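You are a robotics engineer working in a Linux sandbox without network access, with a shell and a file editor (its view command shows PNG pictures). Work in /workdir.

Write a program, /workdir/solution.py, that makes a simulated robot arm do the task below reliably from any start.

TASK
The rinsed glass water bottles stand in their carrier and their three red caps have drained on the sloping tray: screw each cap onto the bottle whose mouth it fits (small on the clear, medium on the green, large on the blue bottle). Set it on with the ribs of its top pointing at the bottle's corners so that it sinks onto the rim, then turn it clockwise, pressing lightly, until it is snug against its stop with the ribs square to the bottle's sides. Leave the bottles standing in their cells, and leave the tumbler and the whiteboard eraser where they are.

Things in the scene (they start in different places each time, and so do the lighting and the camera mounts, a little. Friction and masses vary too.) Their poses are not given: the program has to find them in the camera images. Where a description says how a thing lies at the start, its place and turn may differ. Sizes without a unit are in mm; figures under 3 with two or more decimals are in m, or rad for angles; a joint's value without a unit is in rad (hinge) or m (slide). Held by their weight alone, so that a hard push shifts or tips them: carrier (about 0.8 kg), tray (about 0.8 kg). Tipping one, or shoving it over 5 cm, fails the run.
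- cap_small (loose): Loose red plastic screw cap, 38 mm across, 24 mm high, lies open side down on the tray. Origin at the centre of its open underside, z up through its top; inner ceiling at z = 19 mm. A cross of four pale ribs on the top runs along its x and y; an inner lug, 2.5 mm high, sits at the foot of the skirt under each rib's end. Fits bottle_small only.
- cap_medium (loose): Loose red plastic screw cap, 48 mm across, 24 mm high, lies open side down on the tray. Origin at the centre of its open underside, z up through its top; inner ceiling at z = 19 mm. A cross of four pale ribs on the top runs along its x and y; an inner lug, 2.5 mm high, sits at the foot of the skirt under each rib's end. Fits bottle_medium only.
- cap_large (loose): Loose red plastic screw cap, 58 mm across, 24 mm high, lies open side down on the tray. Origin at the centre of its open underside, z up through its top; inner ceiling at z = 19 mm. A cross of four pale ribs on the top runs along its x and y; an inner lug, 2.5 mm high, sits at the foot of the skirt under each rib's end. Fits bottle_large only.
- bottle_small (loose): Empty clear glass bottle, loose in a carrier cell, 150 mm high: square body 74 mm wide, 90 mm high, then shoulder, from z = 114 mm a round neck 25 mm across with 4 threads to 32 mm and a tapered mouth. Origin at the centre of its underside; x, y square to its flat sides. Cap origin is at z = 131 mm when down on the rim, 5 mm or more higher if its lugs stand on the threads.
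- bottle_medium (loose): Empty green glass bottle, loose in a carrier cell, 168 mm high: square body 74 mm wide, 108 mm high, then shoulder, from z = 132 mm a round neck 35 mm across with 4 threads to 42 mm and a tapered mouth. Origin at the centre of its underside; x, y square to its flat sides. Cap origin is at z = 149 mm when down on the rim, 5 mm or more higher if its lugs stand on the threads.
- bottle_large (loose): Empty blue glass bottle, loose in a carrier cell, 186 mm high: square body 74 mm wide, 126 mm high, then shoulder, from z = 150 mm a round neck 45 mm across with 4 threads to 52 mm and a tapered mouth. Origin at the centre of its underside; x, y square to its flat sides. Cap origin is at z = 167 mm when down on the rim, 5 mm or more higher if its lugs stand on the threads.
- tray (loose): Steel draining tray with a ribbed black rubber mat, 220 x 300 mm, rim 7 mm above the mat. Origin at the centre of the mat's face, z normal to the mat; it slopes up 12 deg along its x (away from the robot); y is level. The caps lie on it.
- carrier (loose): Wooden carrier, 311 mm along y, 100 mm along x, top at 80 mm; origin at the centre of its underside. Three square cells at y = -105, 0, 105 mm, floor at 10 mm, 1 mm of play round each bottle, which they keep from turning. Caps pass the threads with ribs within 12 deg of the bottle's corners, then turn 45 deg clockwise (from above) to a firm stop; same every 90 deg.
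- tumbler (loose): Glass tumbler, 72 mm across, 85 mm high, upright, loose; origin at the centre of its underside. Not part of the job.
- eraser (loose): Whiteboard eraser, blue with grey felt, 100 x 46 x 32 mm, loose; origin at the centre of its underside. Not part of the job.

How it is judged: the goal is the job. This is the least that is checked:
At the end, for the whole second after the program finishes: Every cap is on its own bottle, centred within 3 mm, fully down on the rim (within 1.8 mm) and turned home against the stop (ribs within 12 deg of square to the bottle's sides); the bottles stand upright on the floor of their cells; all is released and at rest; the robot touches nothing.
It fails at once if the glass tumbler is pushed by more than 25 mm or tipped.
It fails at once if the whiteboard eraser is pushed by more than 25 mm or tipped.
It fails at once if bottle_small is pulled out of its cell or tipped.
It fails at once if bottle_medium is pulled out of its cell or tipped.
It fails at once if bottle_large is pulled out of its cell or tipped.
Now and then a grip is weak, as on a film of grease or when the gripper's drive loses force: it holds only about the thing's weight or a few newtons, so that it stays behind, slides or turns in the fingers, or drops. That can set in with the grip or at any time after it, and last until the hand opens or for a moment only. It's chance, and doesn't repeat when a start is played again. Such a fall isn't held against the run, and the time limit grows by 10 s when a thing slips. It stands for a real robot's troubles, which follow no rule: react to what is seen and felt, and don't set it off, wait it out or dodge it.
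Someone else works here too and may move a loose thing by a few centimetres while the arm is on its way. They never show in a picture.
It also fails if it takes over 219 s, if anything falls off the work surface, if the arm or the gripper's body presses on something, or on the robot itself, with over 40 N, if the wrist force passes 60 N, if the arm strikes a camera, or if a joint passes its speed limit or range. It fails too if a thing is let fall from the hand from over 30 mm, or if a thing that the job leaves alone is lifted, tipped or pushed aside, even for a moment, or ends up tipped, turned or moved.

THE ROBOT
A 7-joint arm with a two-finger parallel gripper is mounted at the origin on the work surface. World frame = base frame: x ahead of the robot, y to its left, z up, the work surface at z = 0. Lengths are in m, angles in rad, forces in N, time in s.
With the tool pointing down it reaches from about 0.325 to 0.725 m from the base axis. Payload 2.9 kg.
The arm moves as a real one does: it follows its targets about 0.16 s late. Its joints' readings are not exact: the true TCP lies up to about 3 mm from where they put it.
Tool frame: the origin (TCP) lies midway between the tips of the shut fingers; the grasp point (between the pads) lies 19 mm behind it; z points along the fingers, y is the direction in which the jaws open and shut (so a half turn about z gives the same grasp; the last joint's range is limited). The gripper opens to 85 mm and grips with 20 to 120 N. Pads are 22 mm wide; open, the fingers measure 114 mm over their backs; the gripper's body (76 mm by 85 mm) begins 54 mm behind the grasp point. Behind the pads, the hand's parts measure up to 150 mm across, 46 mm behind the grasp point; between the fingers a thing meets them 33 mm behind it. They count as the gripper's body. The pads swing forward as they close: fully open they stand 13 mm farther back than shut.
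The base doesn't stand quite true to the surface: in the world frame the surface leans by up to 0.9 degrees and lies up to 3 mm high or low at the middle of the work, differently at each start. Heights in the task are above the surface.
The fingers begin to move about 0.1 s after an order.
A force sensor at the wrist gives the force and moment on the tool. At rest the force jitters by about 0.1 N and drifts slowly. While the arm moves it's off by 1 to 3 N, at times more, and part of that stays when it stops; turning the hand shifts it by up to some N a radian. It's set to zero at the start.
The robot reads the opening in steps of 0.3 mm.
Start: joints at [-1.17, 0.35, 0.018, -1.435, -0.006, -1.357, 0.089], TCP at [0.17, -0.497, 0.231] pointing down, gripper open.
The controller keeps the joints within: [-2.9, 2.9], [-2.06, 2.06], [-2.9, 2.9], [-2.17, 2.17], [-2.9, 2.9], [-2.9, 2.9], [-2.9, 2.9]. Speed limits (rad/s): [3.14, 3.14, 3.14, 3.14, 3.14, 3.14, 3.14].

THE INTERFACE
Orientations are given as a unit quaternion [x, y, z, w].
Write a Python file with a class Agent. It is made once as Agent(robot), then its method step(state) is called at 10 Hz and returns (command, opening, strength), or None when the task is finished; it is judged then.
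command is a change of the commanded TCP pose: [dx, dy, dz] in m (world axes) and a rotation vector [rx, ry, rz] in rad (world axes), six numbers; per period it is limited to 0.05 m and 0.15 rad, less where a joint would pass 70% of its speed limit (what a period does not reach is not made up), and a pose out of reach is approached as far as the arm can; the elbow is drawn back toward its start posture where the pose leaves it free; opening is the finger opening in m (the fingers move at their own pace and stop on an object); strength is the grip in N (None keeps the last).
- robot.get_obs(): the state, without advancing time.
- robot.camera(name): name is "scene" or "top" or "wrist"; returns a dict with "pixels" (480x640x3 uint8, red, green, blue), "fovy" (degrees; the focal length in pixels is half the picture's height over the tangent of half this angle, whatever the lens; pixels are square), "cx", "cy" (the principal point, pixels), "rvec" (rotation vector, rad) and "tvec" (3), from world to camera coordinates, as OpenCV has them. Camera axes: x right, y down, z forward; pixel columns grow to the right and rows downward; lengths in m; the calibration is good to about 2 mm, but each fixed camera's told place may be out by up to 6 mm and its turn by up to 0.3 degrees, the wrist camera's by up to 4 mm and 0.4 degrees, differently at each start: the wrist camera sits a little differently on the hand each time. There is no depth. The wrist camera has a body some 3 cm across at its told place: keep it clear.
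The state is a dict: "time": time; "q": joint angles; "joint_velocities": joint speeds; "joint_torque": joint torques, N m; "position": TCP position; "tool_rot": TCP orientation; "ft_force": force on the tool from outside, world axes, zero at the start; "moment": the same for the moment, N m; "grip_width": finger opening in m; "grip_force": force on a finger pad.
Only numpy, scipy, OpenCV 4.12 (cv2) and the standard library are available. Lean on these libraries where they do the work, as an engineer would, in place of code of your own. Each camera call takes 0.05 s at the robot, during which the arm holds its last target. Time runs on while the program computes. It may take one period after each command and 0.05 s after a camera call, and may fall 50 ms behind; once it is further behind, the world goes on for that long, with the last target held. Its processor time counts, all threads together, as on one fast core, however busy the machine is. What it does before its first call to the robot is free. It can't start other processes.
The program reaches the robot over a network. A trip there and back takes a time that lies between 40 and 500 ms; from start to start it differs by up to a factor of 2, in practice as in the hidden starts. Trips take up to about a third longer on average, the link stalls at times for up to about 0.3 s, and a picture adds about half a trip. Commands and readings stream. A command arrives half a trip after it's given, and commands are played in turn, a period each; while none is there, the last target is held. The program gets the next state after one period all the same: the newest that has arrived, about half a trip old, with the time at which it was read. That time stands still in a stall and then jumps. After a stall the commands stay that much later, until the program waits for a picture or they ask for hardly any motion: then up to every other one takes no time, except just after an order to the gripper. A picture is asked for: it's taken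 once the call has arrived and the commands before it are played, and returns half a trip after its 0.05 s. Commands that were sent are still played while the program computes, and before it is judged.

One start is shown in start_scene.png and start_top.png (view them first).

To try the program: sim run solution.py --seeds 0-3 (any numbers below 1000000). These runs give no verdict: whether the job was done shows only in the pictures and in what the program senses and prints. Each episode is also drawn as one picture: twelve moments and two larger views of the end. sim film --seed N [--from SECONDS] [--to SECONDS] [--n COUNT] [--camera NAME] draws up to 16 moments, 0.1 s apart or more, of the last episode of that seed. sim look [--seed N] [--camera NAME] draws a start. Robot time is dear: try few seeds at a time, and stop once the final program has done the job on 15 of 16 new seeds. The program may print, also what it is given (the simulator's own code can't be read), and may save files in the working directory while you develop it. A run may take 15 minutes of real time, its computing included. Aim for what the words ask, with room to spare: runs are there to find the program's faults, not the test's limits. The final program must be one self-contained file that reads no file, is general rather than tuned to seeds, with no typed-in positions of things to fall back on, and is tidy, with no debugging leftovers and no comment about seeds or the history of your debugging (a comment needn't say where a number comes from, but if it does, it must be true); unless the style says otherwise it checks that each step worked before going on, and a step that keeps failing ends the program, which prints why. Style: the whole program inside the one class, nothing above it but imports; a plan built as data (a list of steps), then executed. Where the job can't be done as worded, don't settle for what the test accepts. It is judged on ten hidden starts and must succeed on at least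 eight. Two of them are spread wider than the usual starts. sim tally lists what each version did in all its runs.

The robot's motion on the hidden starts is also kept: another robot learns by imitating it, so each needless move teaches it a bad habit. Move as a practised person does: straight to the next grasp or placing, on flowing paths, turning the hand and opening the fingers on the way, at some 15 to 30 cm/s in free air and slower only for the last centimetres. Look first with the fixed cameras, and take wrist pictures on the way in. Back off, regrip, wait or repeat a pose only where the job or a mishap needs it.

View /workdir/start_scene.png

View /workdir/start_top.png

```bash
cd /workdir; ls -la; sim --help; sim run --help; sim look --help; sim film --help; nproc; python3 -V
```

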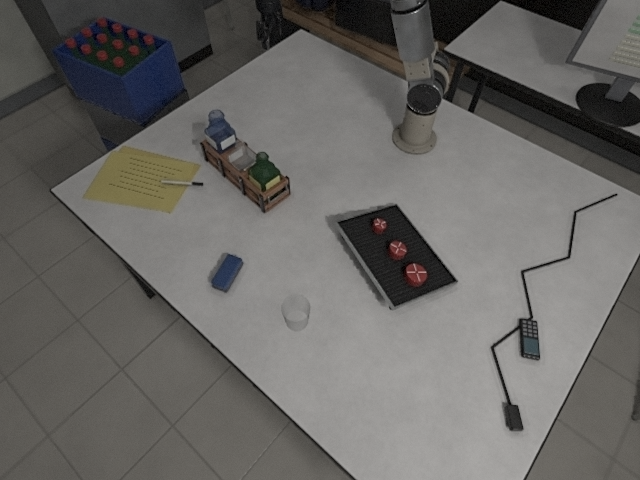

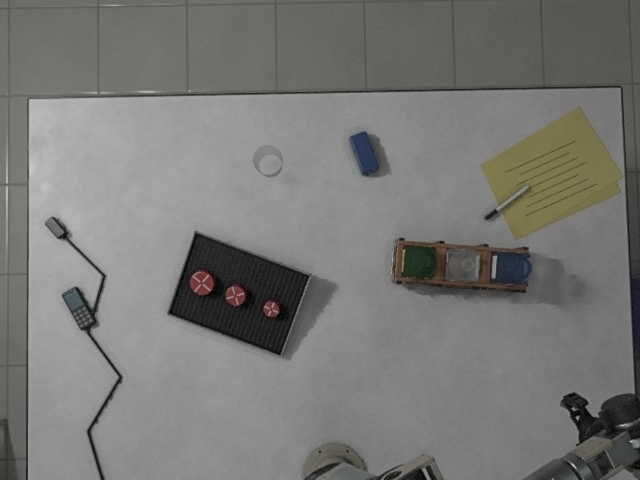

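```text
total 748
drwxr-xr-x  3 agent agent   4096 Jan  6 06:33 .
drwxr-xr-x 23 root  root    4096 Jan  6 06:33 ..
drwxr-xr-x  2 agent agent   4096 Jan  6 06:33 pics
-rw-r--r--  1 agent agent 396548 Jan  1  1970 start_scene.png
-rw-r--r--  1 agent agent 355892 Jan  1  1970 start_top.png
usage: sim [-h] {run,look,film,tally} ...

positional arguments:
  {run,look,film,tally}

options:
  -h, --help            show this help message and exit
usage: sim run [-h] [--seeds SEEDS] [--film] program

positional arguments:
  program

options:
  -h, --help     show this help message and exit
  --seeds SEEDS
  --film
usage: sim look [-h] [--seed SEED] [--camera CAMERA]

options:
  -h, --help       show this help message and exit
  --seed SEED
  --camera CAMERA
usage: sim film [-h] [--seed SEED] [--from START] [--to STOP] [--n N]
                [--camera CAMERA]

options:
  -h, --help       show this help message and exit
  --seed SEED
  --from START
  --to STOP
  --n N
  --camera CAMERA
4
Python 3.13.15
```

```bash
cd /workdir; for s in 1 2 3; do for c in top scene wrist; do sim look --seed $s --camera $c; done; done; ls pics; sim tally
```

```text
picture: /workdir/pics/look_1.png
picture: /workdir/pics/look_2.png
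picture: /workdir/pics/look_3.png
picture: /workdir/pics/look_4.png
picture: /workdir/pics/look_5.png
picture: /workdir/pics/look_6.png
picture: /workdir/pics/look_7.png
picture: /workdir/pics/look_8.png
picture: /workdir/pics/look_9.png
look_1.png
look_2.png
look_3.png
look_4.png
look_5.png
look_6.png
look_7.png
look_8.png
look_9.png
no runs yet
```

```bash
cd /workdir; python3 -c "
import cv2,numpy as np
im=[cv2.imread(f'pics/look_{i}.png') for i in range(1,10)]
print(im[0].shape)
cv2.imwrite('m.png',np.vstack([np.hstack(im[i:i+3]) for i in (0,3,6)]))"
```

View /workdir/m.png

```text
(480, 640, 3)
```

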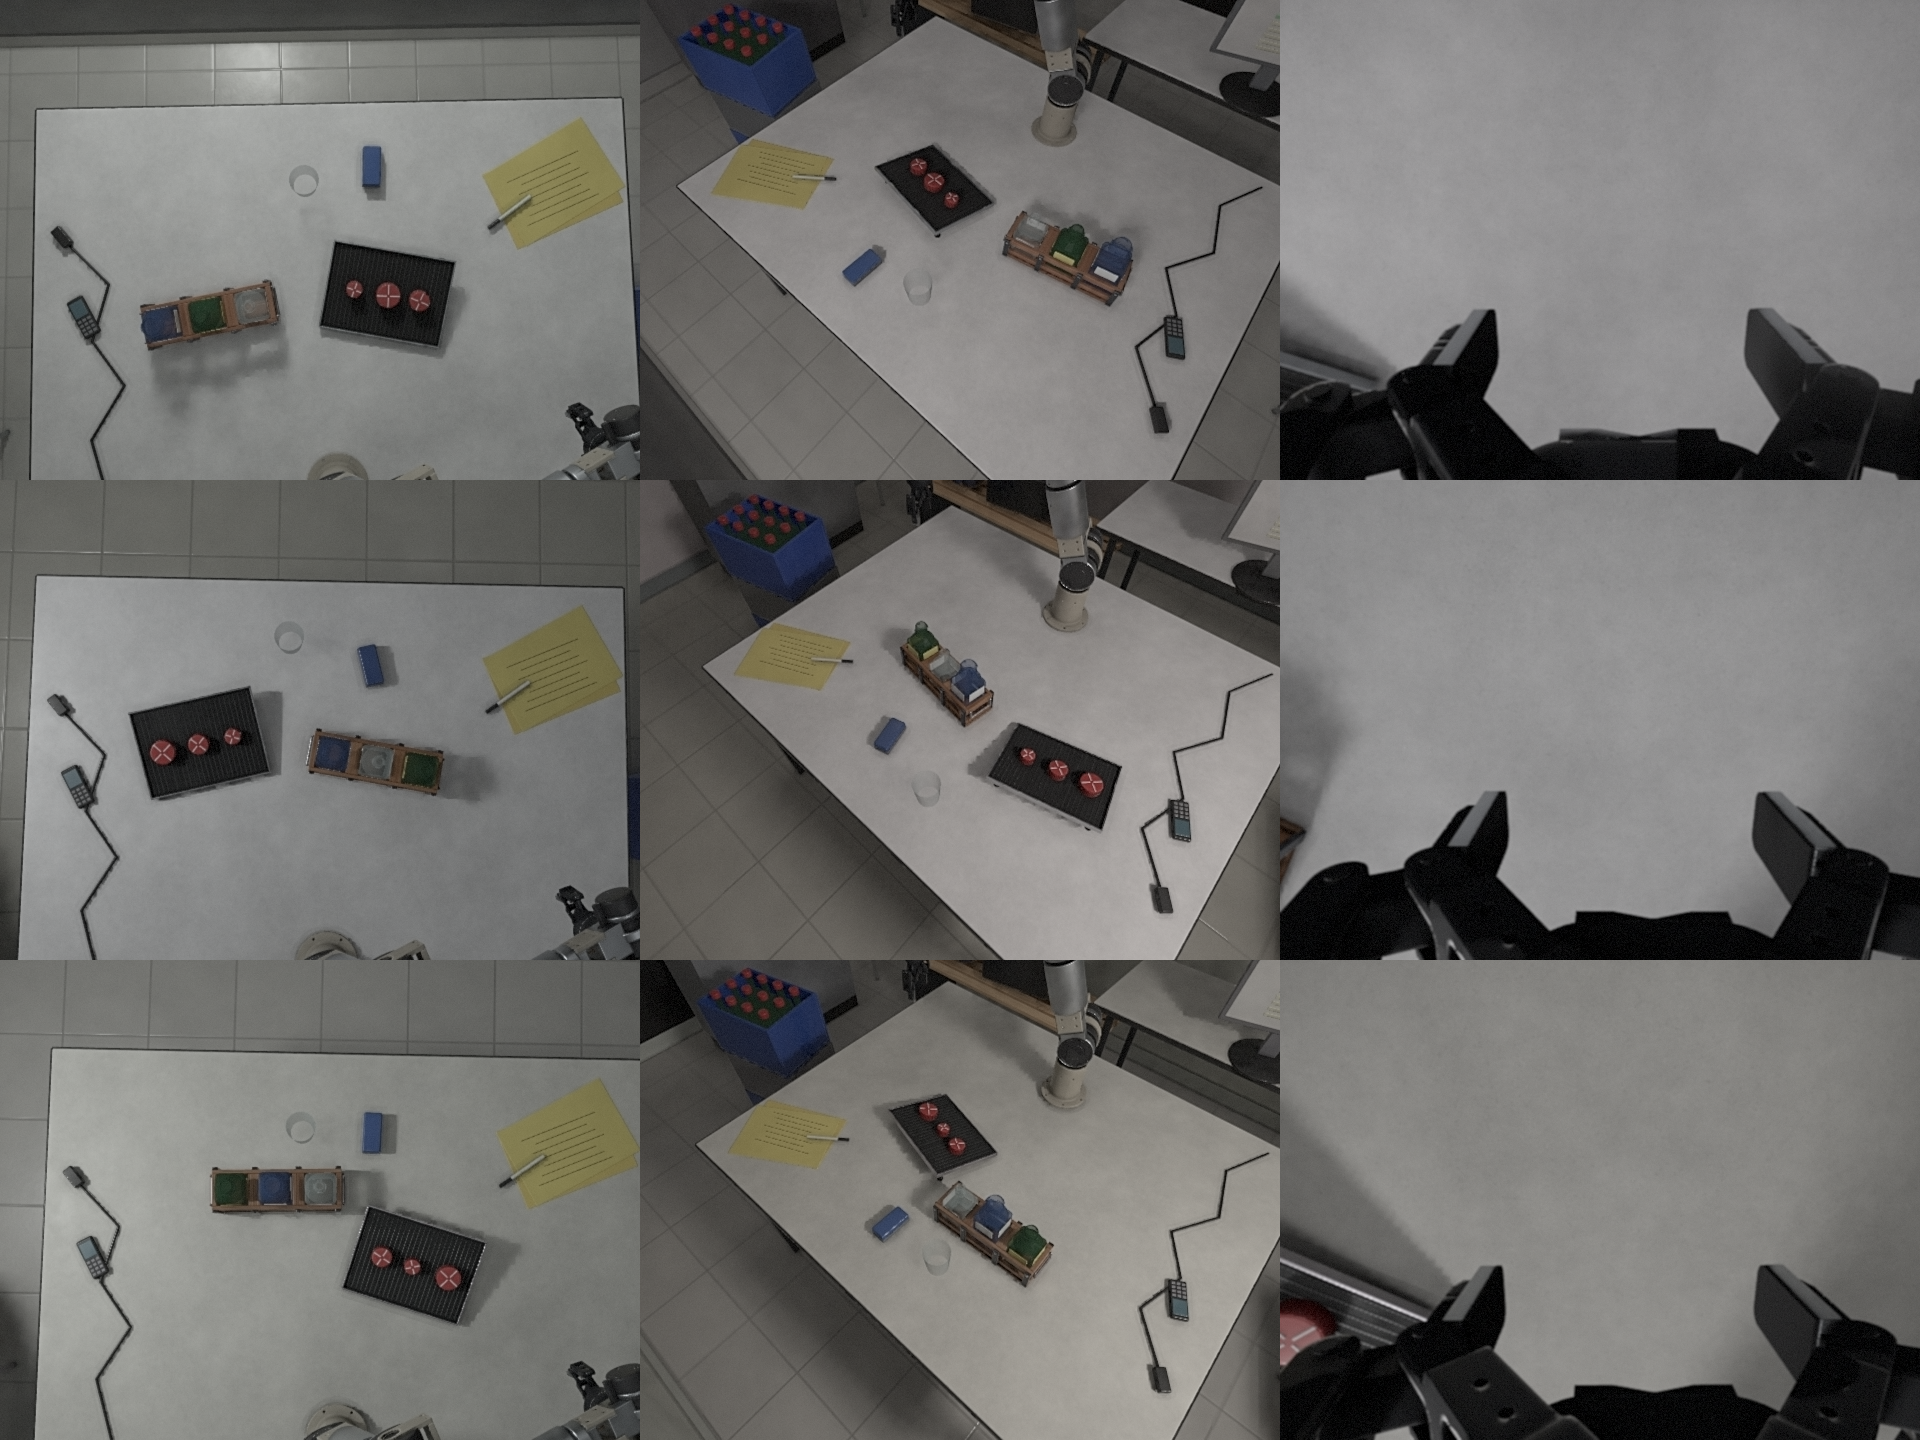

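```bash
cd /workdir; mkdir -p d; cat > probe0.py <<'E'
import numpy as np, pickle, time, os
class Agent:
    def __init__(s, robot):
        s.r=robot
    def step(s, st):
        D={c:s.r.camera(c) for c in ('top','scene','wrist')}
        D['st']=st
        n=len([f for f in os.listdir('d') if f.startswith('s')])
        pickle.dump(D,open(f'd/s{n:02d}.pk','wb'))
        if n<2:
            print(st)
            for c in ('top','scene','wrist'): print(c,{k:v for k,v in D[c].items() if k!='pixels'})
        print(n,st['time'],s.r.get_obs()['time'])
        return None
E
sim run probe0.py --seeds 0-1; ls d
```

```text
seed 0: ran (2.89 s)
  peaks (forces smoothed over 0.04 s; joint_speed as a share of its limit): {'wrist_N': 0.93, 'joint_speed': 0.0}
  printed:
    {'time': 0.0, 'q': array([-1.16712473e+00,  3.54846127e-01,  2.23087386e-02, -1.44142332e+00,
           -1.11194880e-03, -1.35582776e+00,  9.05744071e-02]), 'joint_velocities': array([-7.50557848e-04, -1.92590687e-03, -8.37449373e-04,  1.14735383e-03,
           -6.85127383e-05,  1.57215622e-03,  3.93913377e-04]), 'joint_torque': array([-4.74742661e-01, -2.29932590e+01, -1.51115405e+00,  1.22832505e+01,
           -1.12585127e+00,  3.11332150e-02,  1.49839912e-02]), 'position': array([ 0.17412251, -0.49300402,  0.22561726]), 'tool_rot': array([ 0.81488671, -0.57958725, -0.00282347, -0.00550375]), 'ft_force': array([0., 0., 0.]), 'moment': array([-0.00348258, -0.00225266, -0.00523835]), 'grip_force': 0.0, 'grip_width': 0.085536}
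    top {'fovy': 42.604463093050796, 'cx': 327.5228358954108, 'cy': 247.3843312863861, 'rvec': array([ 2.1763733 , -2.19295065,  0.06452657]), 'tvec': array([0.0112113 , 0.57886569, 1.48537631])}
    scene {'fovy': 58.70737409392363, 'cx': 312.7384447466797, 'cy': 235.19264770331299, 'rvec': array([ 1.12856063,  2.57861441, -0.72826509]), 'tvec': array([ 0.36124193, -0.33563849,  1.46851829])}
    wrist {'fovy': 60.700457501255755, 'cx': 320.0538649760678, 'cy': 242.27688644511716, 'rvec': array([-0.51356173,  3.03151903,  0.41518119]), 'tvec': array([0.01363545, 0.4684127 , 0.51371255])}
    0 0.0 1.4
seed 1: ran (3.73 s)
  peaks (forces smoothed over 0.04 s; joint_speed as a share of its limit): {'wrist_N': 0.37, 'joint_speed': 0.01}
  printed:
    {'time': 0.0, 'q': array([-1.17434453,  0.34979608,  0.0221309 , -1.4347644 , -0.00597368,
           -1.35654584,  0.09050341]), 'joint_velocities': array([-0.00569387, -0.00046583, -0.0026576 ,  0.00097752, -0.0028237 ,
           -0.0002941 ,  0.00058127]), 'joint_torque': array([ 2.71236968e-01, -3.49368951e+01, -1.30700539e+00,  1.72785733e+01,
           -2.14099739e+00, -1.47584752e-02,  1.47542010e-02]), 'position': array([ 0.17009606, -0.49713517,  0.23100362]), 'tool_rot': array([ 8.13073939e-01, -5.82159708e-01,  6.88258216e-04, -6.08272296e-04]), 'ft_force': array([0., 0., 0.]), 'moment': array([ 0.00516926, -0.01182702,  0.00349914]), 'grip_force': 0.0, 'grip_width': 0.085536}
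    top {'fovy': 42.604463093050796, 'cx': 327.5228358954108, 'cy': 247.3843312863861, 'rvec': array([ 2.16733939, -2.21167915,  0.06544582]), 'tvec': array([0.03445422, 0.57391154, 1.50747623])}
    scene {'fovy': 58.70737409392363, 'cx': 312.7384447466797, 'cy': 235.19264770331299, 'rvec': array([ 1.17242993,  2.53933568, -0.7381686 ]), 'tvec': array([ 0.33967698, -0.35678312,  1.43971161])}
    wrist {'fovy': 60.700457501255755, 'cx': 320.0538649760678, 'cy': 242.27688644511716, 'rvec': array([-0.50365677,  3.03374338,  0.39695235]), 'tvec': array([0.01047223, 0.47352991, 0.5145555 ])}
    1 0.0 2.175
2 run
s00.pk
s01.pk
```

```bash
cd /workdir; sim run probe0.py --seeds 2-13 | grep -v peaks | grep -v printed; python3 -c "
import pickle,cv2,numpy as np
from scipy.spatial.transform import Rotation as R
np.set_printoptions(precision=4,suppress=True)
ims=[]
for i in range(14):
    D=pickle.load(open(f'd/s{i:02d}.pk','rb'))
    st=D['st'];Rt=R.from_quat(st['tool_rot'])
    c=D['wrist'];Rc=R.from_rotvec(c['rvec']);p=-Rc.inv().apply(c['tvec'])
    print(Rt.inv().apply(p-st['position']),(Rt.inv()*Rc.inv()).as_rotvec(), *[-R.from_rotvec(D[k]['rvec']).inv().apply(D[k]['tvec']) for k in ('top','scene')])
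    if i==0: print((Rt.inv()*Rc.inv()).as_matrix(), Rt.as_matrix())
    ims.append(D['top']['pixels'][:,:,::-1])
cv2.imwrite('m.png',np.vstack([np.hstack(ims[i:i+3]) for i in (2,5,8,11)]))
"
```

View /workdir/m.png

```text
seed 2: ran (2.92 s)
    2 0.0 1.4417
seed 3: ran (3.67 s)
    4 0.0 2.05
seed 4: ran (3.04 s)
    3 0.0 1.6
seed 5: ran (3.08 s)
    5 0.0 1.5917
seed 6: ran (3.3 s)
    6 0.0 1.8
seed 7: ran (3.93 s)
    8 0.0 2.375
seed 8: ran (3.73 s)
    7 0.0 2.1917
seed 9: ran (4.11 s)
    9 0.0 2.5583
seed 10: ran (3.44 s)
    10 0.0 1.9417
seed 11: ran (3.53 s)
    12 0.0 2.0083
seed 12: ran (3.53 s)
    11 0.0 2.0083
seed 13: ran (4.03 s)
    13 0.0 2.4417
12 run
[ 0.0645 -0.0097 -0.1446] [-0.2039 -0.2046  1.5606] [ 0.48   -0.003   1.5203] [1.0363 0.4393 1.0643]
[[ 0.0005 -0.9663 -0.2573]
 [ 1.      0.0006 -0.0004]
 [ 0.0005 -0.2573  0.9663]] [[ 0.3281 -0.9446  0.0018]
 [-0.9446 -0.3281  0.0122]
 [-0.011  -0.0057 -0.9999]]
[ 0.0645 -0.0097 -0.1445] [-0.2045 -0.2042  1.5604] [0.4812 0.0216 1.5398] [1.0514 0.4276 1.0135]
[ 0.0645 -0.0096 -0.1445] [-0.2044 -0.2044  1.5606] [0.4694 0.0212 1.5433] [1.0525 0.4435 1.0492]
[ 0.0645 -0.0095 -0.1446] [-0.204  -0.2047  1.561 ] [0.4767 0.0113 1.546 ] [1.0613 0.4668 1.0424]
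[ 0.0644 -0.0096 -0.1444] [-0.2042 -0.2048  1.5607] [0.4635 0.0138 1.5412] [1.0389 0.4344 1.0518]
[ 0.0645 -0.0096 -0.1445] [-0.2047 -0.2041  1.5606] [0.4724 0.0124 1.529 ] [1.0426 0.4225 1.0484]
[ 0.0645 -0.0097 -0.1445] [-0.204  -0.2049  1.5607] [0.5156 0.0021 1.5352] [1.0489 0.4397 1.0492]
[ 0.0644 -0.0097 -0.1444] [-0.2042 -0.2049  1.5605] [0.502  0.0307 1.5347] [1.0746 0.4487 1.0154]
[ 0.0645 -0.0097 -0.1446] [-0.2044 -0.204   1.5604] [ 0.4481 -0.0077  1.5232] [1.0231 0.4185 1.0288]
[ 0.0645 -0.0094 -0.1445] [-0.204  -0.2048  1.5612] [0.488  0.0279 1.5435] [1.0539 0.4607 1.023 ]
[ 0.0644 -0.0098 -0.1445] [-0.2041 -0.2048  1.5605] [0.5147 0.0018 1.5511] [1.0498 0.4472 1.0415]
[ 0.0645 -0.0097 -0.1445] [-0.2041 -0.2046  1.5605] [0.4665 0.0379 1.5322] [1.0321 0.4616 1.0566]
[ 0.0645 -0.0097 -0.1445] [-0.2041 -0.2049  1.5605] [0.46   0.0198 1.546 ] [1.0247 0.4697 1.041 ]
[ 0.0645 -0.0096 -0.1446] [-0.2045 -0.204   1.5606] [0.5098 0.0111 1.5461] [1.0693 0.445  1.0452]
```

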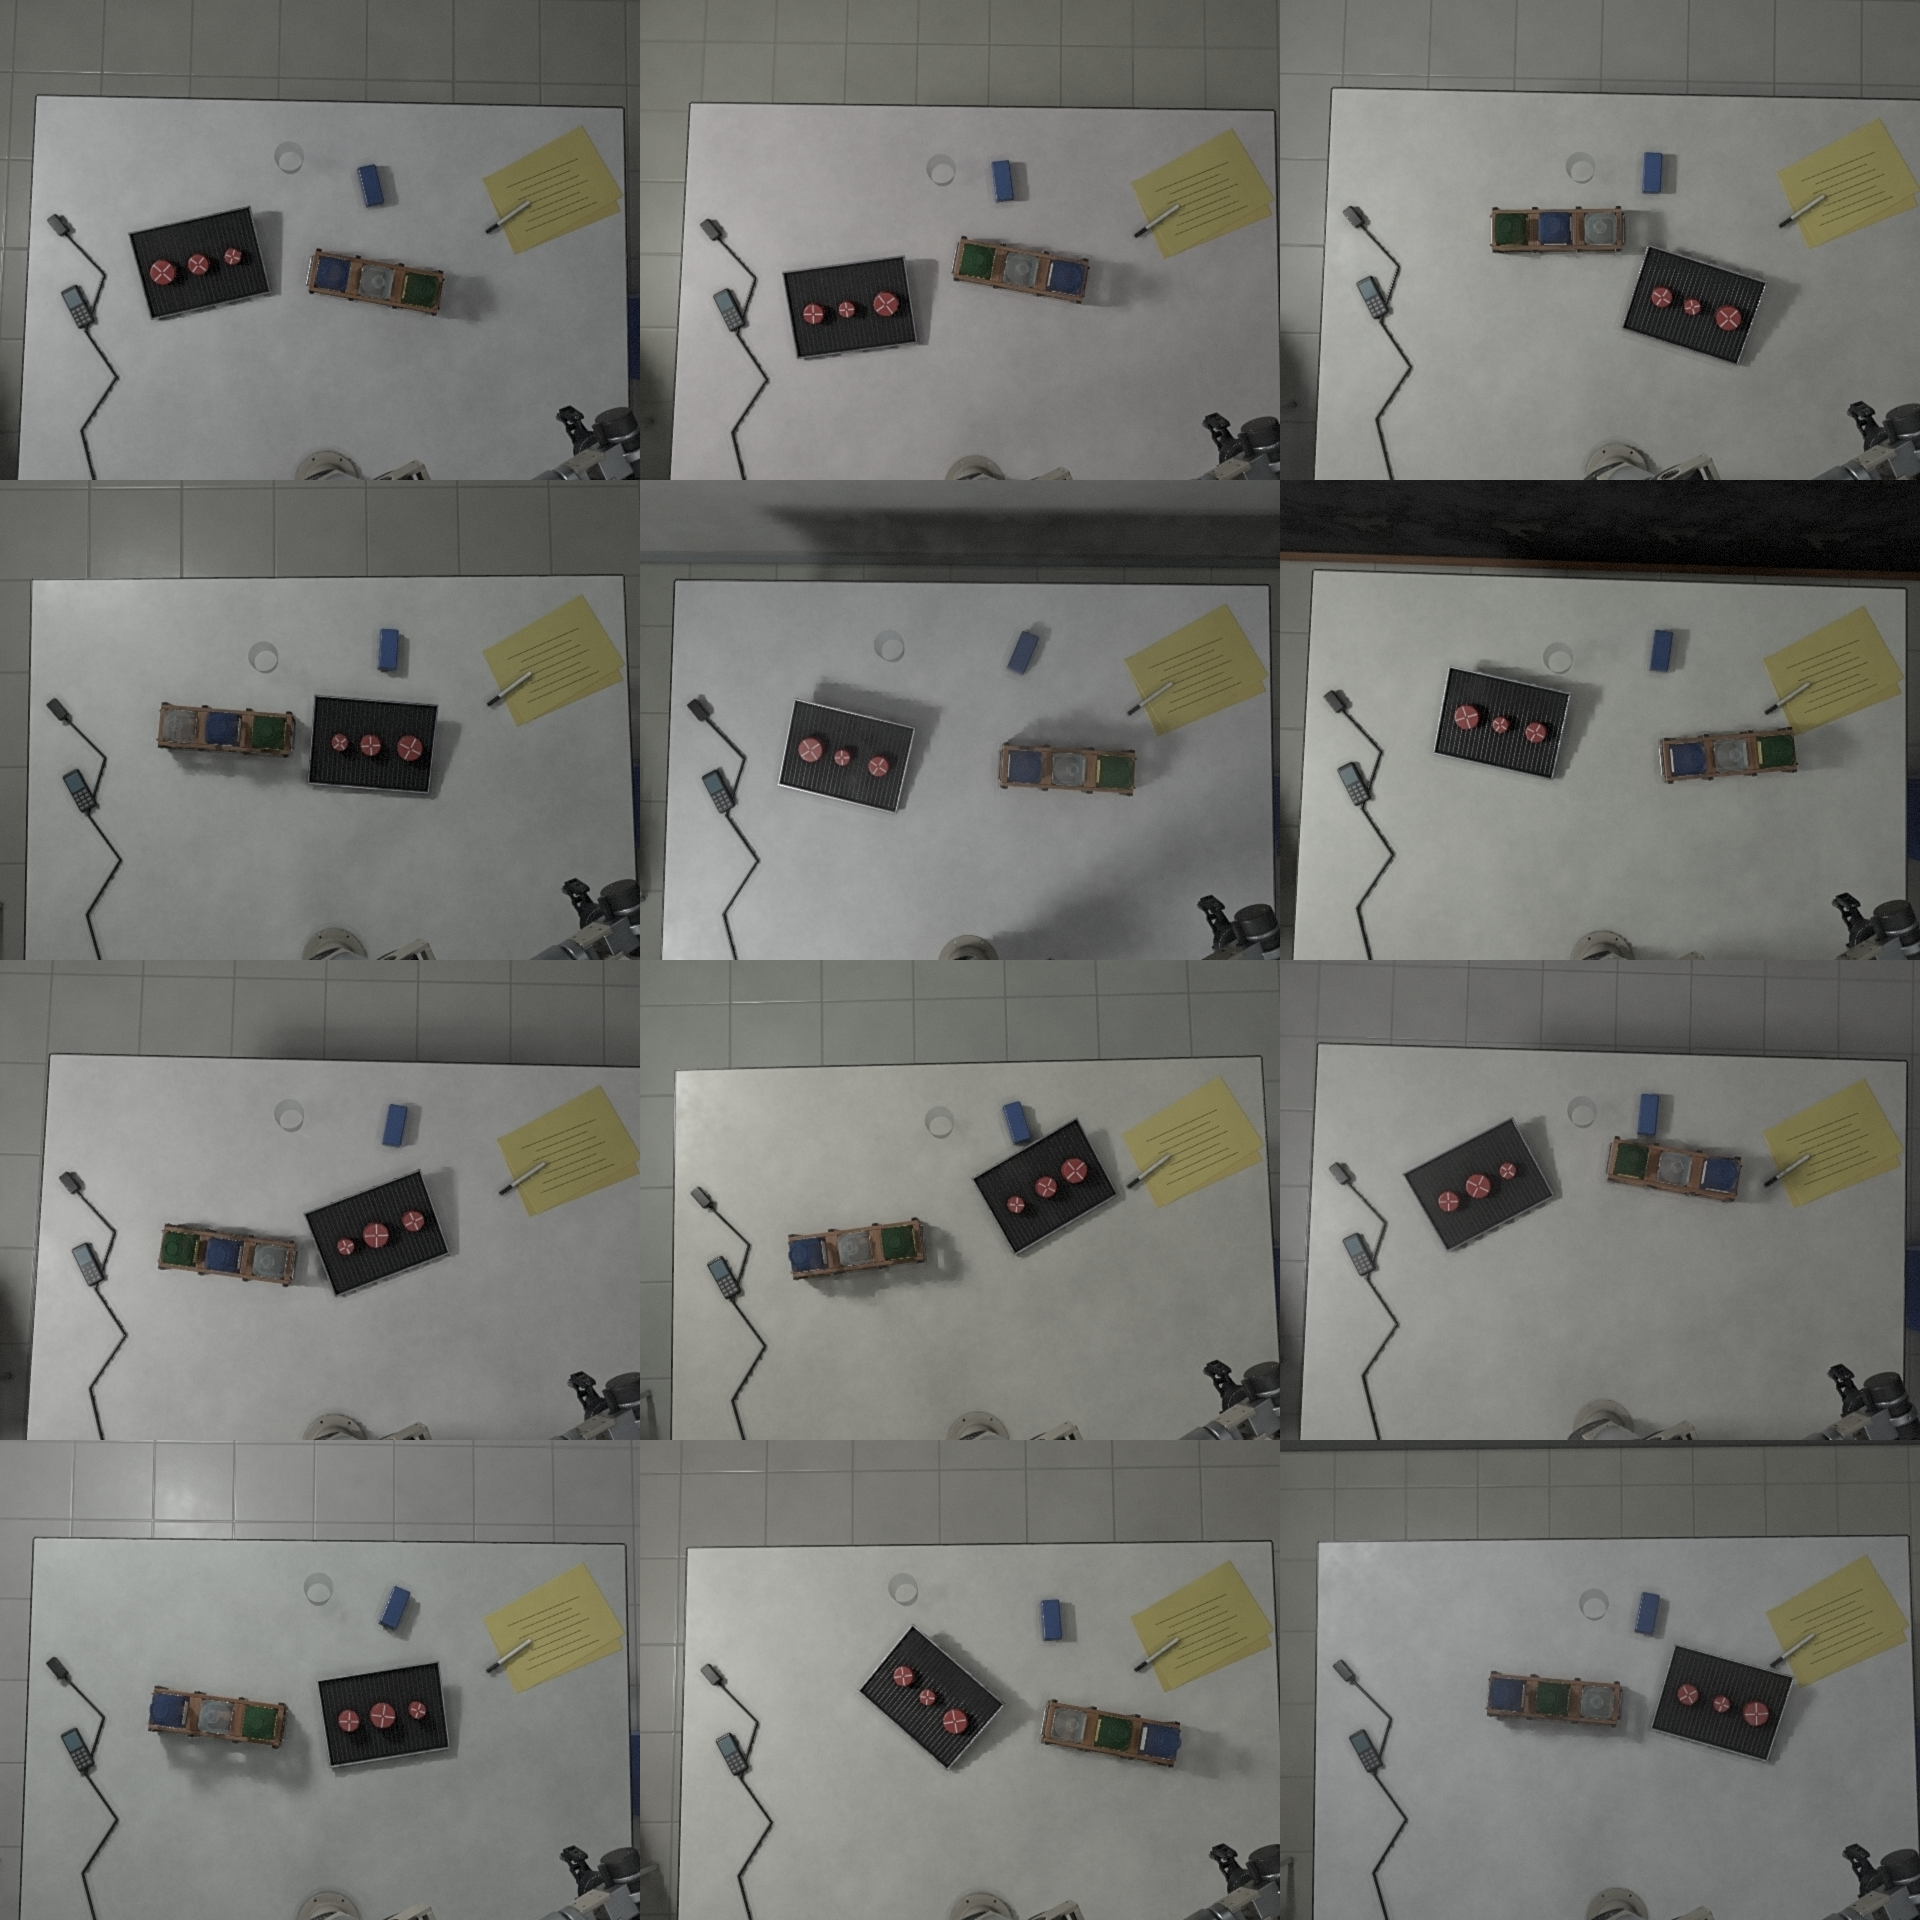

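```bash
cd /workdir; cat > coarse0.py <<'E'
import pickle,cv2,numpy as np
from scipy.spatial.transform import Rotation as R
np.set_printoptions(precision=4,suppress=True,linewidth=200)
def cam(c):
    f=240/np.tan(np.radians(c['fovy'])/2);Rm=R.from_rotvec(c['rvec']).as_matrix()
    return f,Rm,-Rm.T@c['tvec']
def ray(c,uv):
    f,Rm,p=cam(c);d=Rm.T@np.array([(uv[0]-c['cx'])/f,(uv[1]-c['cy'])/f,1]);return p,d/np.linalg.norm(d)
def proj(c,P):
    f,Rm,p=cam(c);q=(np.atleast_2d(P)-p)@Rm.T;return q[:,:2]/q[:,2:]*f+[c['cx'],c['cy']]
if __name__=='__main__':
  rows=[]
  for i in range(14):
    D=pickle.load(open(f'd/s{i:02d}.pk','rb'))
    B={}
    for k in('top','scene'):
        im=D[k]['pixels'].astype(float);r,g,b=im.transpose(2,0,1)
        m=((r>1.6*g)&(r>40)&(g-b<0.15*(r-g))).astype(np.uint8)
        m=cv2.morphologyEx(m,cv2.MORPH_CLOSE,np.ones((5,5)));m=cv2.morphologyEx(m,cv2.MORPH_OPEN,np.ones((5,5)))
        n,l,s,ce=cv2.connectedComponentsWithStats(m)
        B[k]=[(s[j,4],ce[j]) for j in range(1,n) if s[j,4]>100]
    out=[]
    for a,uv in sorted(B['top'],key=lambda x:x[0]):
        p,d=ray(D['top'],uv);best=None
        for a2,uv2 in B['scene']:
            p2,d2=ray(D['scene'],uv2);t=np.linalg.lstsq(np.c_[d,-d2],p2-p,rcond=None)[0];e=np.linalg.norm(p+d*t[0]-p2-d2*t[1])
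            if best is None or e<best[0]:best=(e,p+d*t[0])
        out.append((int(a),round(float(best[0]),4),best[1]))
    print(i,out)
    if i in(0,6,3):
        r=[]
        for k in('top','scene'):
            u=proj(D[k],[0.5,0,0.05])[0].astype(int)
            r.append(cv2.resize(D[k]['pixels'][u[1]-100:u[1]+100,u[0]-180:u[0]+200,::-1],None,fx=2.6,fy=2.6,interpolation=cv2.INTER_CUBIC))
        rows.append(np.hstack(r))
  cv2.imwrite('m.png',np.vstack(rows))
E
python3 coarse0.py
```

View /workdir/m.png

```text
0 [(154, 0.0074, array([0.6675, 0.2005, 0.0611])), (340, 0.007, array([0.6281, 0.0416, 0.0649])), (482, 0.005, array([0.6483, 0.1267, 0.0673]))]
1 [(137, 0.0112, array([ 0.4706, -0.0415,  0.0361])), (326, 0.0164, array([ 0.4397, -0.2008,  0.0001])), (460, 0.0327, array([ 0.4541, -0.1179,  0.0714]))]
2 [(204, 0.007, array([0.555 , 0.2398, 0.0567])), (321, 0.0074, array([0.5341, 0.3199, 0.0566])), (490, 0.007, array([0.5129, 0.4046, 0.0567]))]
3 [(174, 0.0024, array([0.428 , 0.3157, 0.0514])), (333, 0.0013, array([0.4137, 0.3957, 0.0542])), (474, 0.0018, array([0.439 , 0.2229, 0.0505]))]
4 [(206, 0.005, array([ 0.4182, -0.1798,  0.0285])), (319, 0.0029, array([ 0.4396, -0.1043,  0.035 ])), (511, 0.0026, array([ 0.3928, -0.2645,  0.0337]))]
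5 [(153, 0.0058, array([ 0.5288, -0.016 ,  0.0464])), (306, 0.0051, array([ 0.5222, -0.0912,  0.0458])), (420, 0.0058, array([ 0.5117, -0.1863,  0.0436]))]
6 [(118, 0.011, array([0.4956, 0.2099, 0.0457]))]
7 [(149, 0.0022, array([0.5759, 0.256 , 0.0371])), (288, 0.0009, array([0.5584, 0.172 , 0.0362])), (419, 0.0017, array([0.5913, 0.3401, 0.0392]))]
8 [(167, 0.0669, array([ 0.4783, -0.0147,  0.0808])), (339, 0.0061, array([ 0.5459, -0.1736,  0.0469])), (474, 0.0089, array([ 0.5105, -0.0889,  0.0472]))]
9 [(198, 0.0086, array([ 0.589 , -0.1009,  0.0547])), (362, 0.0096, array([ 0.6299, -0.1779,  0.0511])), (508, 0.0094, array([ 0.6677, -0.2463,  0.052 ]))]
10 [(210, 0.0029, array([0.5595, 0.3933, 0.0437])), (417, 0.0054, array([0.5993, 0.3215, 0.0433]))]
11 [(192, 0.0038, array([ 0.525 , -0.2022,  0.0473])), (343, 0.0077, array([ 0.4942, -0.039 ,  0.0488])), (487, 0.0054, array([ 0.5078, -0.1189,  0.0496]))]
12 [(128, 0.003, array([0.5479, 0.1237, 0.0395])), (276, 0.0037, array([0.5987, 0.1826, 0.0363])), (442, 0.0039, array([0.4896, 0.0581, 0.0412]))]
13 [(172, 0.0153, array([ 0.5241, -0.332 ,  0.0712]))]
```

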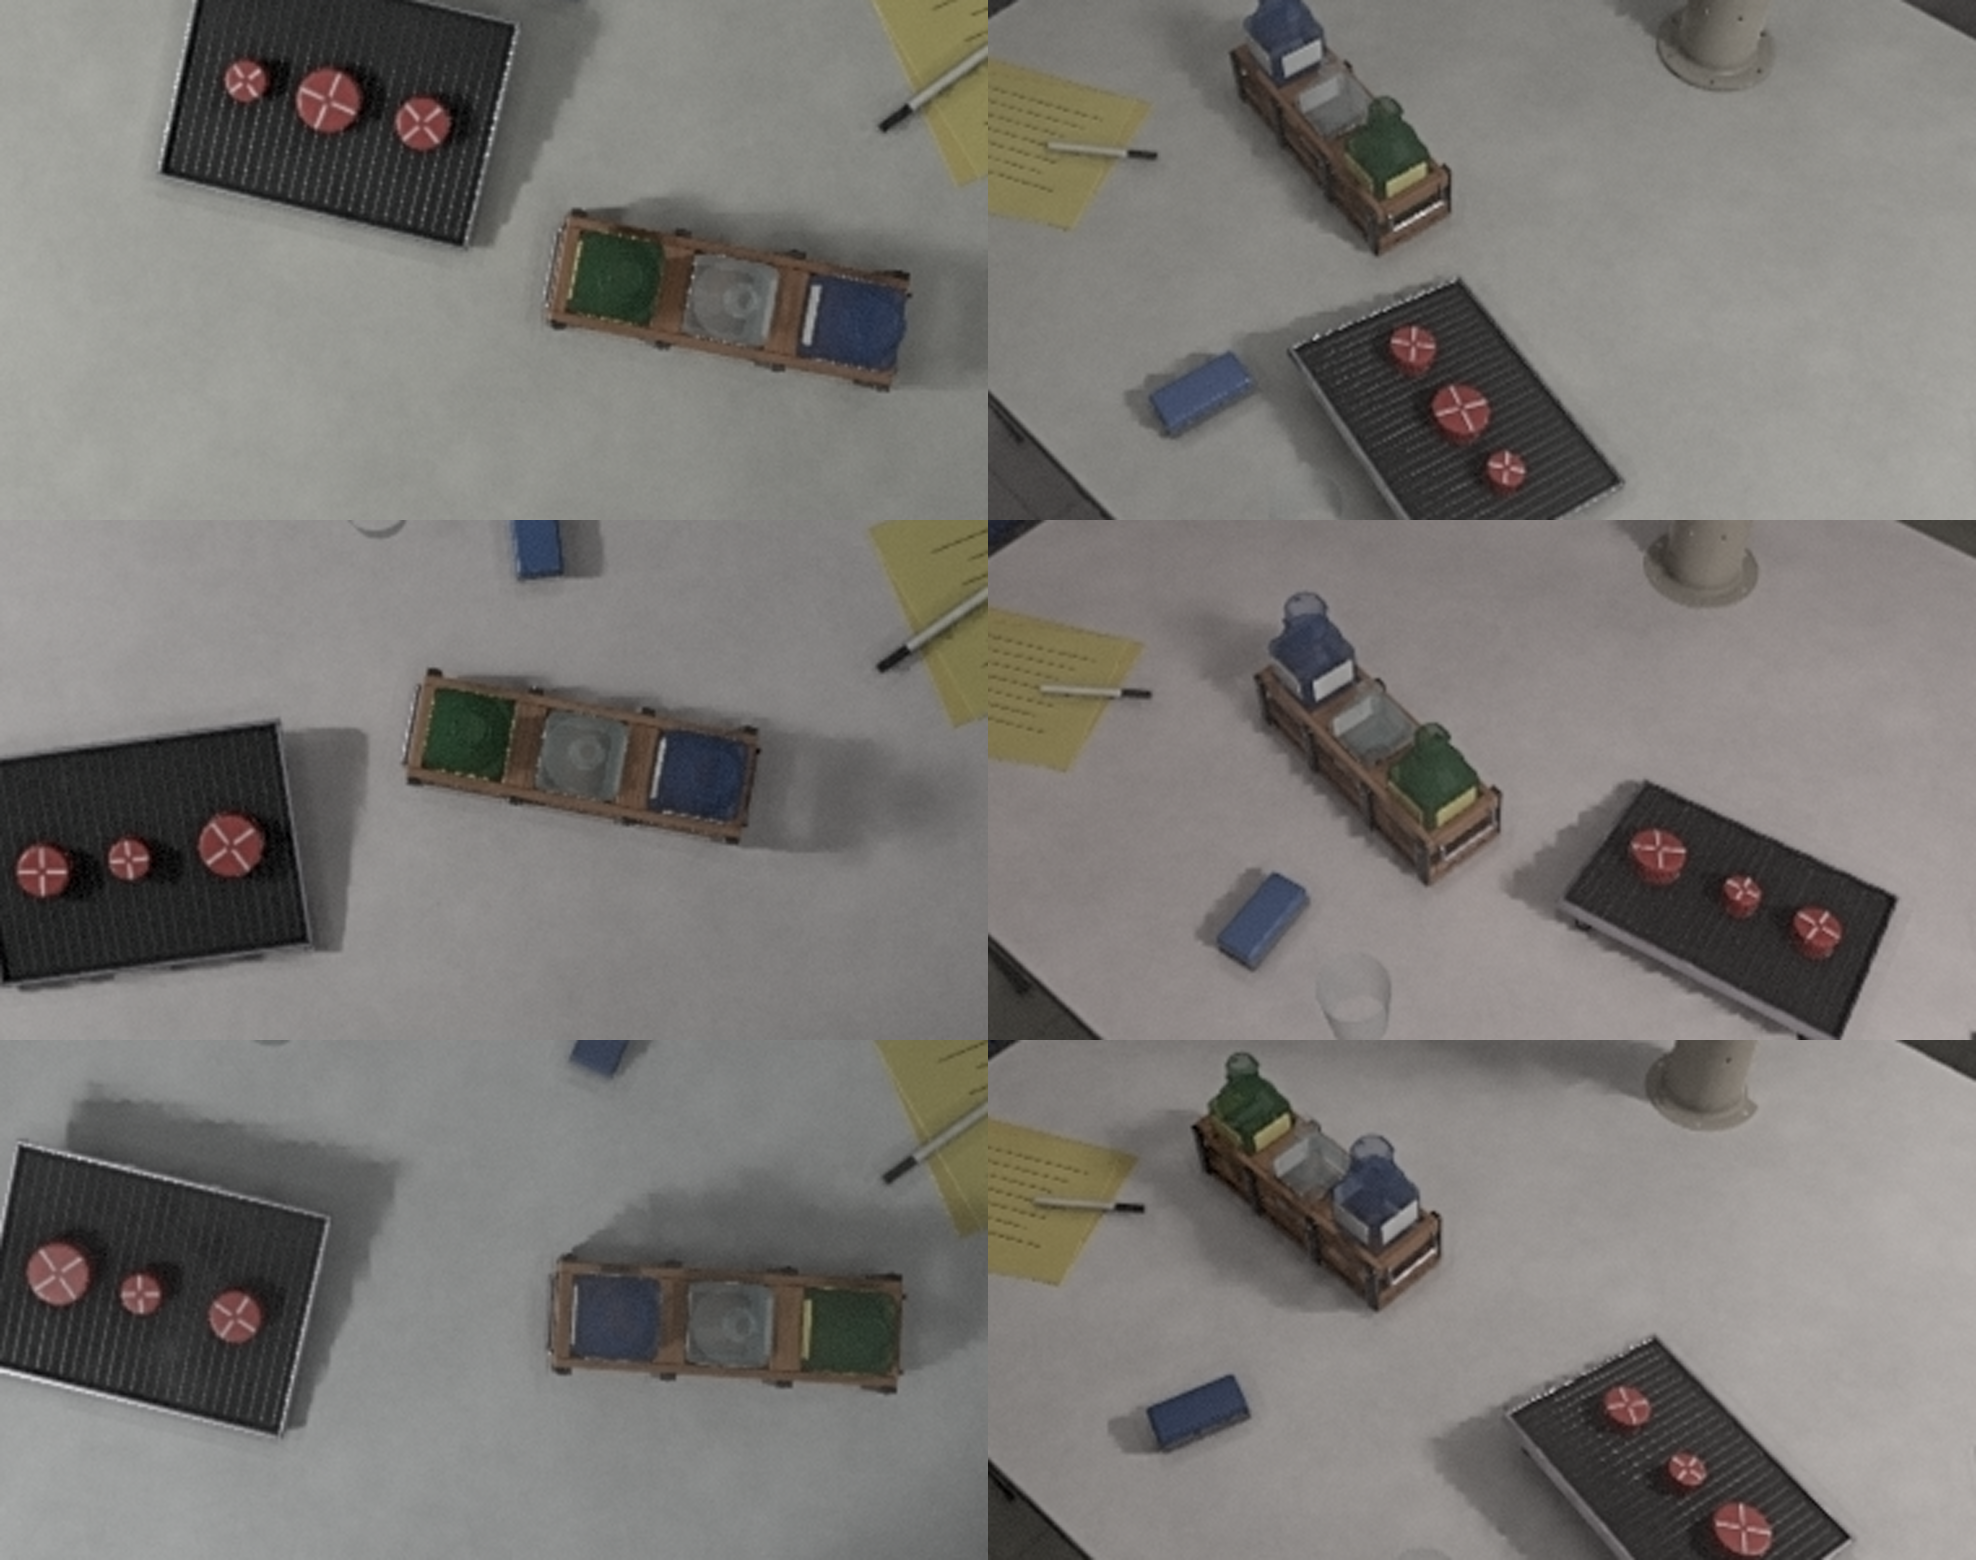

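```bash
cd /workdir; cat > base.py <<'E'
import numpy as np, cv2, pickle
from scipy.spatial.transform import Rotation as R
from scipy.optimize import minimize
class Agent:
    def __init__(s, robot):
        s.r=robot; s.g=None; s.log=[]; s.pics=[]; s.open=0.085; s.force=40
    def step(s, st):
        s.st=st
        if s.g is None:
            s.p=st['position'].copy(); s.R=R.from_quat(st['tool_rot']); s.g=s.main()
        c=next(s.g,None)
        s.log.append((dict(st),s.p.copy(),s.R.as_quat(),s.open))
        if c is None:
            pickle.dump((s.log,s.pics),open('d/'+s.NAME+'.pk','wb')); return None
        return c,s.open,s.force
    def to(s,p,Rr):
        c=np.r_[p-s.p,(Rr*s.R.inv()).as_rotvec()]; s.p=np.array(p); s.R=Rr; return c
    def move(s,p,Rr=None,v=0.2):
        if Rr is None: Rr=s.R
        p0,R0=s.p.copy(),s.R; rv=(Rr*R0.inv()).as_rotvec()
        n=int(max(np.linalg.norm(p-p0)/v*1.5,np.linalg.norm(rv)/0.8,0.2)*10)+1
        for i in range(1,n+1):
            t=i/n;t=t*t*(3-2*t)
            yield s.to(p0+(p-p0)*t,R.from_rotvec(rv*t)*R0)
    def wait(s,n):
        for i in range(n): yield np.zeros(6)
    def pic(s,name='wrist',tag=''):
        c=s.r.camera(name); c['tag']=tag; c['st']=s.r.get_obs(); c['cmd']=(s.p.copy(),s.R.as_quat()); s.pics.append(c); return c
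    def back(s,c,uv,z):
        f=240/np.tan(np.radians(c['fovy'])/2);Rm=R.from_rotvec(c['rvec']).as_matrix();p=-Rm.T@c['tvec']
        uv=np.atleast_2d(uv);d=np.c_[(uv[:,0]-c['cx'])/f,(uv[:,1]-c['cy'])/f,np.ones(len(uv))]@Rm
        return p+d*((z-p[2])/d[:,2])[:,None]
    def coarse(s,c):
        im=cv2.GaussianBlur(c['pixels'],(3,3),0).astype(float);r,g,b=im.transpose(2,0,1)
        m=((r>1.25*g)&(r>40)&(g-b<0.2*(r-g))).astype(np.uint8)
        m=cv2.morphologyEx(m,cv2.MORPH_CLOSE,np.ones((3,3)));m=cv2.morphologyEx(m,cv2.MORPH_OPEN,np.ones((7,7)))
        n,l,st,ce=cv2.connectedComponentsWithStats(m)
        caps=[s.back(c,ce[j],0.06)[0] for j in sorted(range(1,n),key=lambda j:st[j,4])[-3:]]
        dark=cv2.morphologyEx(((im.max(2)<55)|(m>0)).astype(np.uint8),cv2.MORPH_CLOSE,np.ones((5,5)))
        n,l2=cv2.connectedComponents(dark);j=np.bincount(l2[m>0]).argmax()
        P=s.back(c,np.argwhere(l2==j)[:,::-1],0.04)
        rc=cv2.minAreaRect(P[:,:2].astype(np.float32));ty=(np.radians(rc[2])+np.pi/4)%(np.pi/2)-np.pi/4
        w=((r>1.2*g)&(g-b>0.3*(r-g))&(r>30)&(g>1.1*b)).astype(np.uint8)
        w=cv2.morphologyEx(w,cv2.MORPH_CLOSE,np.ones((5,5)));n,l,st,ce=cv2.connectedComponentsWithStats(w)
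        j=1+st[1:,4].argmax();P=s.back(c,np.argwhere(l==j)[:,::-1],0.075)
        rc=cv2.minAreaRect(P[:,:2].astype(np.float32));cy=(np.radians(rc[2])+np.pi/4)%(np.pi/2)-np.pi/4
        print(caps,ty,rc)
        return caps,ty,np.array(rc[0]),cy
    def down(s,yaw): return R.from_euler('z',yaw)*R.from_euler('x',np.pi)
E
cat base.py - > probe1.py <<'E'
    NAME='p1'
    def main(s):
        caps,ty,cc,cy=s.coarse(s.pic('top'))
        cap=caps[0]
        T=R.from_euler('ZY',[ty,-np.radians(12)]);n=T.apply([0,0,1])
        Rg=T*s.down(-np.pi/2)
        yield from s.move(cap+n*0.2,Rg); s.pic(tag='moving'); yield from s.wait(5); s.pic(tag='still')
        yield from s.move(cap+n*0.07); yield from s.wait(3);s.pic()
        yield from s.move(cap+n*0.02); yield from s.wait(3);s.pic()
        yield from s.move(cap+n*0.22)
        Rp=s.down(cy-np.pi/2); ey=np.array([-np.sin(cy),np.cos(cy),0])
        for k in (1,0,-1):
            b=np.r_[cc,0]+ey*0.105*k
            yield from s.move(b+ey*0.03+[0,0,0.22],Rp); yield from s.wait(3);s.pic()
        yield from s.move(np.r_[cc,0.30],Rp); yield from s.wait(3);s.pic()
        s.open=0.0; yield from s.wait(12);s.pic()
E
sim run probe1.py --seeds 2; cat > show.py <<'E'
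import pickle,cv2,sys,numpy as np
log,pics=pickle.load(open('d/'+sys.argv[1]+'.pk','rb'))[:2]
ims=[p['pixels'][:,:,::-1] for p in pics]
if len(sys.argv)>2: ims=[ims[int(i)] for i in sys.argv[2:]]
while len(ims)%3: ims.append(ims[0]*0)
cv2.imwrite('m.png',np.vstack([np.hstack(ims[i:i+3]) for i in range(0,len(ims),3)]))
E
python3 show.py p1 1 2 3 4 5 6 7 8 9
```

View /workdir/m.png

```text
seed 2: ran (23.94 s)
  peaks (forces smoothed over 0.04 s; joint_speed as a share of its limit): {'wrist_N': 1.23, 'joint_speed': 0.18}
  printed:
    [array([0.55473139, 0.23834228, 0.06      ]), array([0.53469756, 0.32064554, 0.06      ]), array([0.51409134, 0.40554368, 0.06      ])] 0.24175510585466808 ((0.49829864501953125, -0.10973207652568817), (0.23923280835151672, 0.10187609493732452), 81.61479949951172)
seed 2 drawn, picture: /workdir/pics/film_15_2.png
1 run
```

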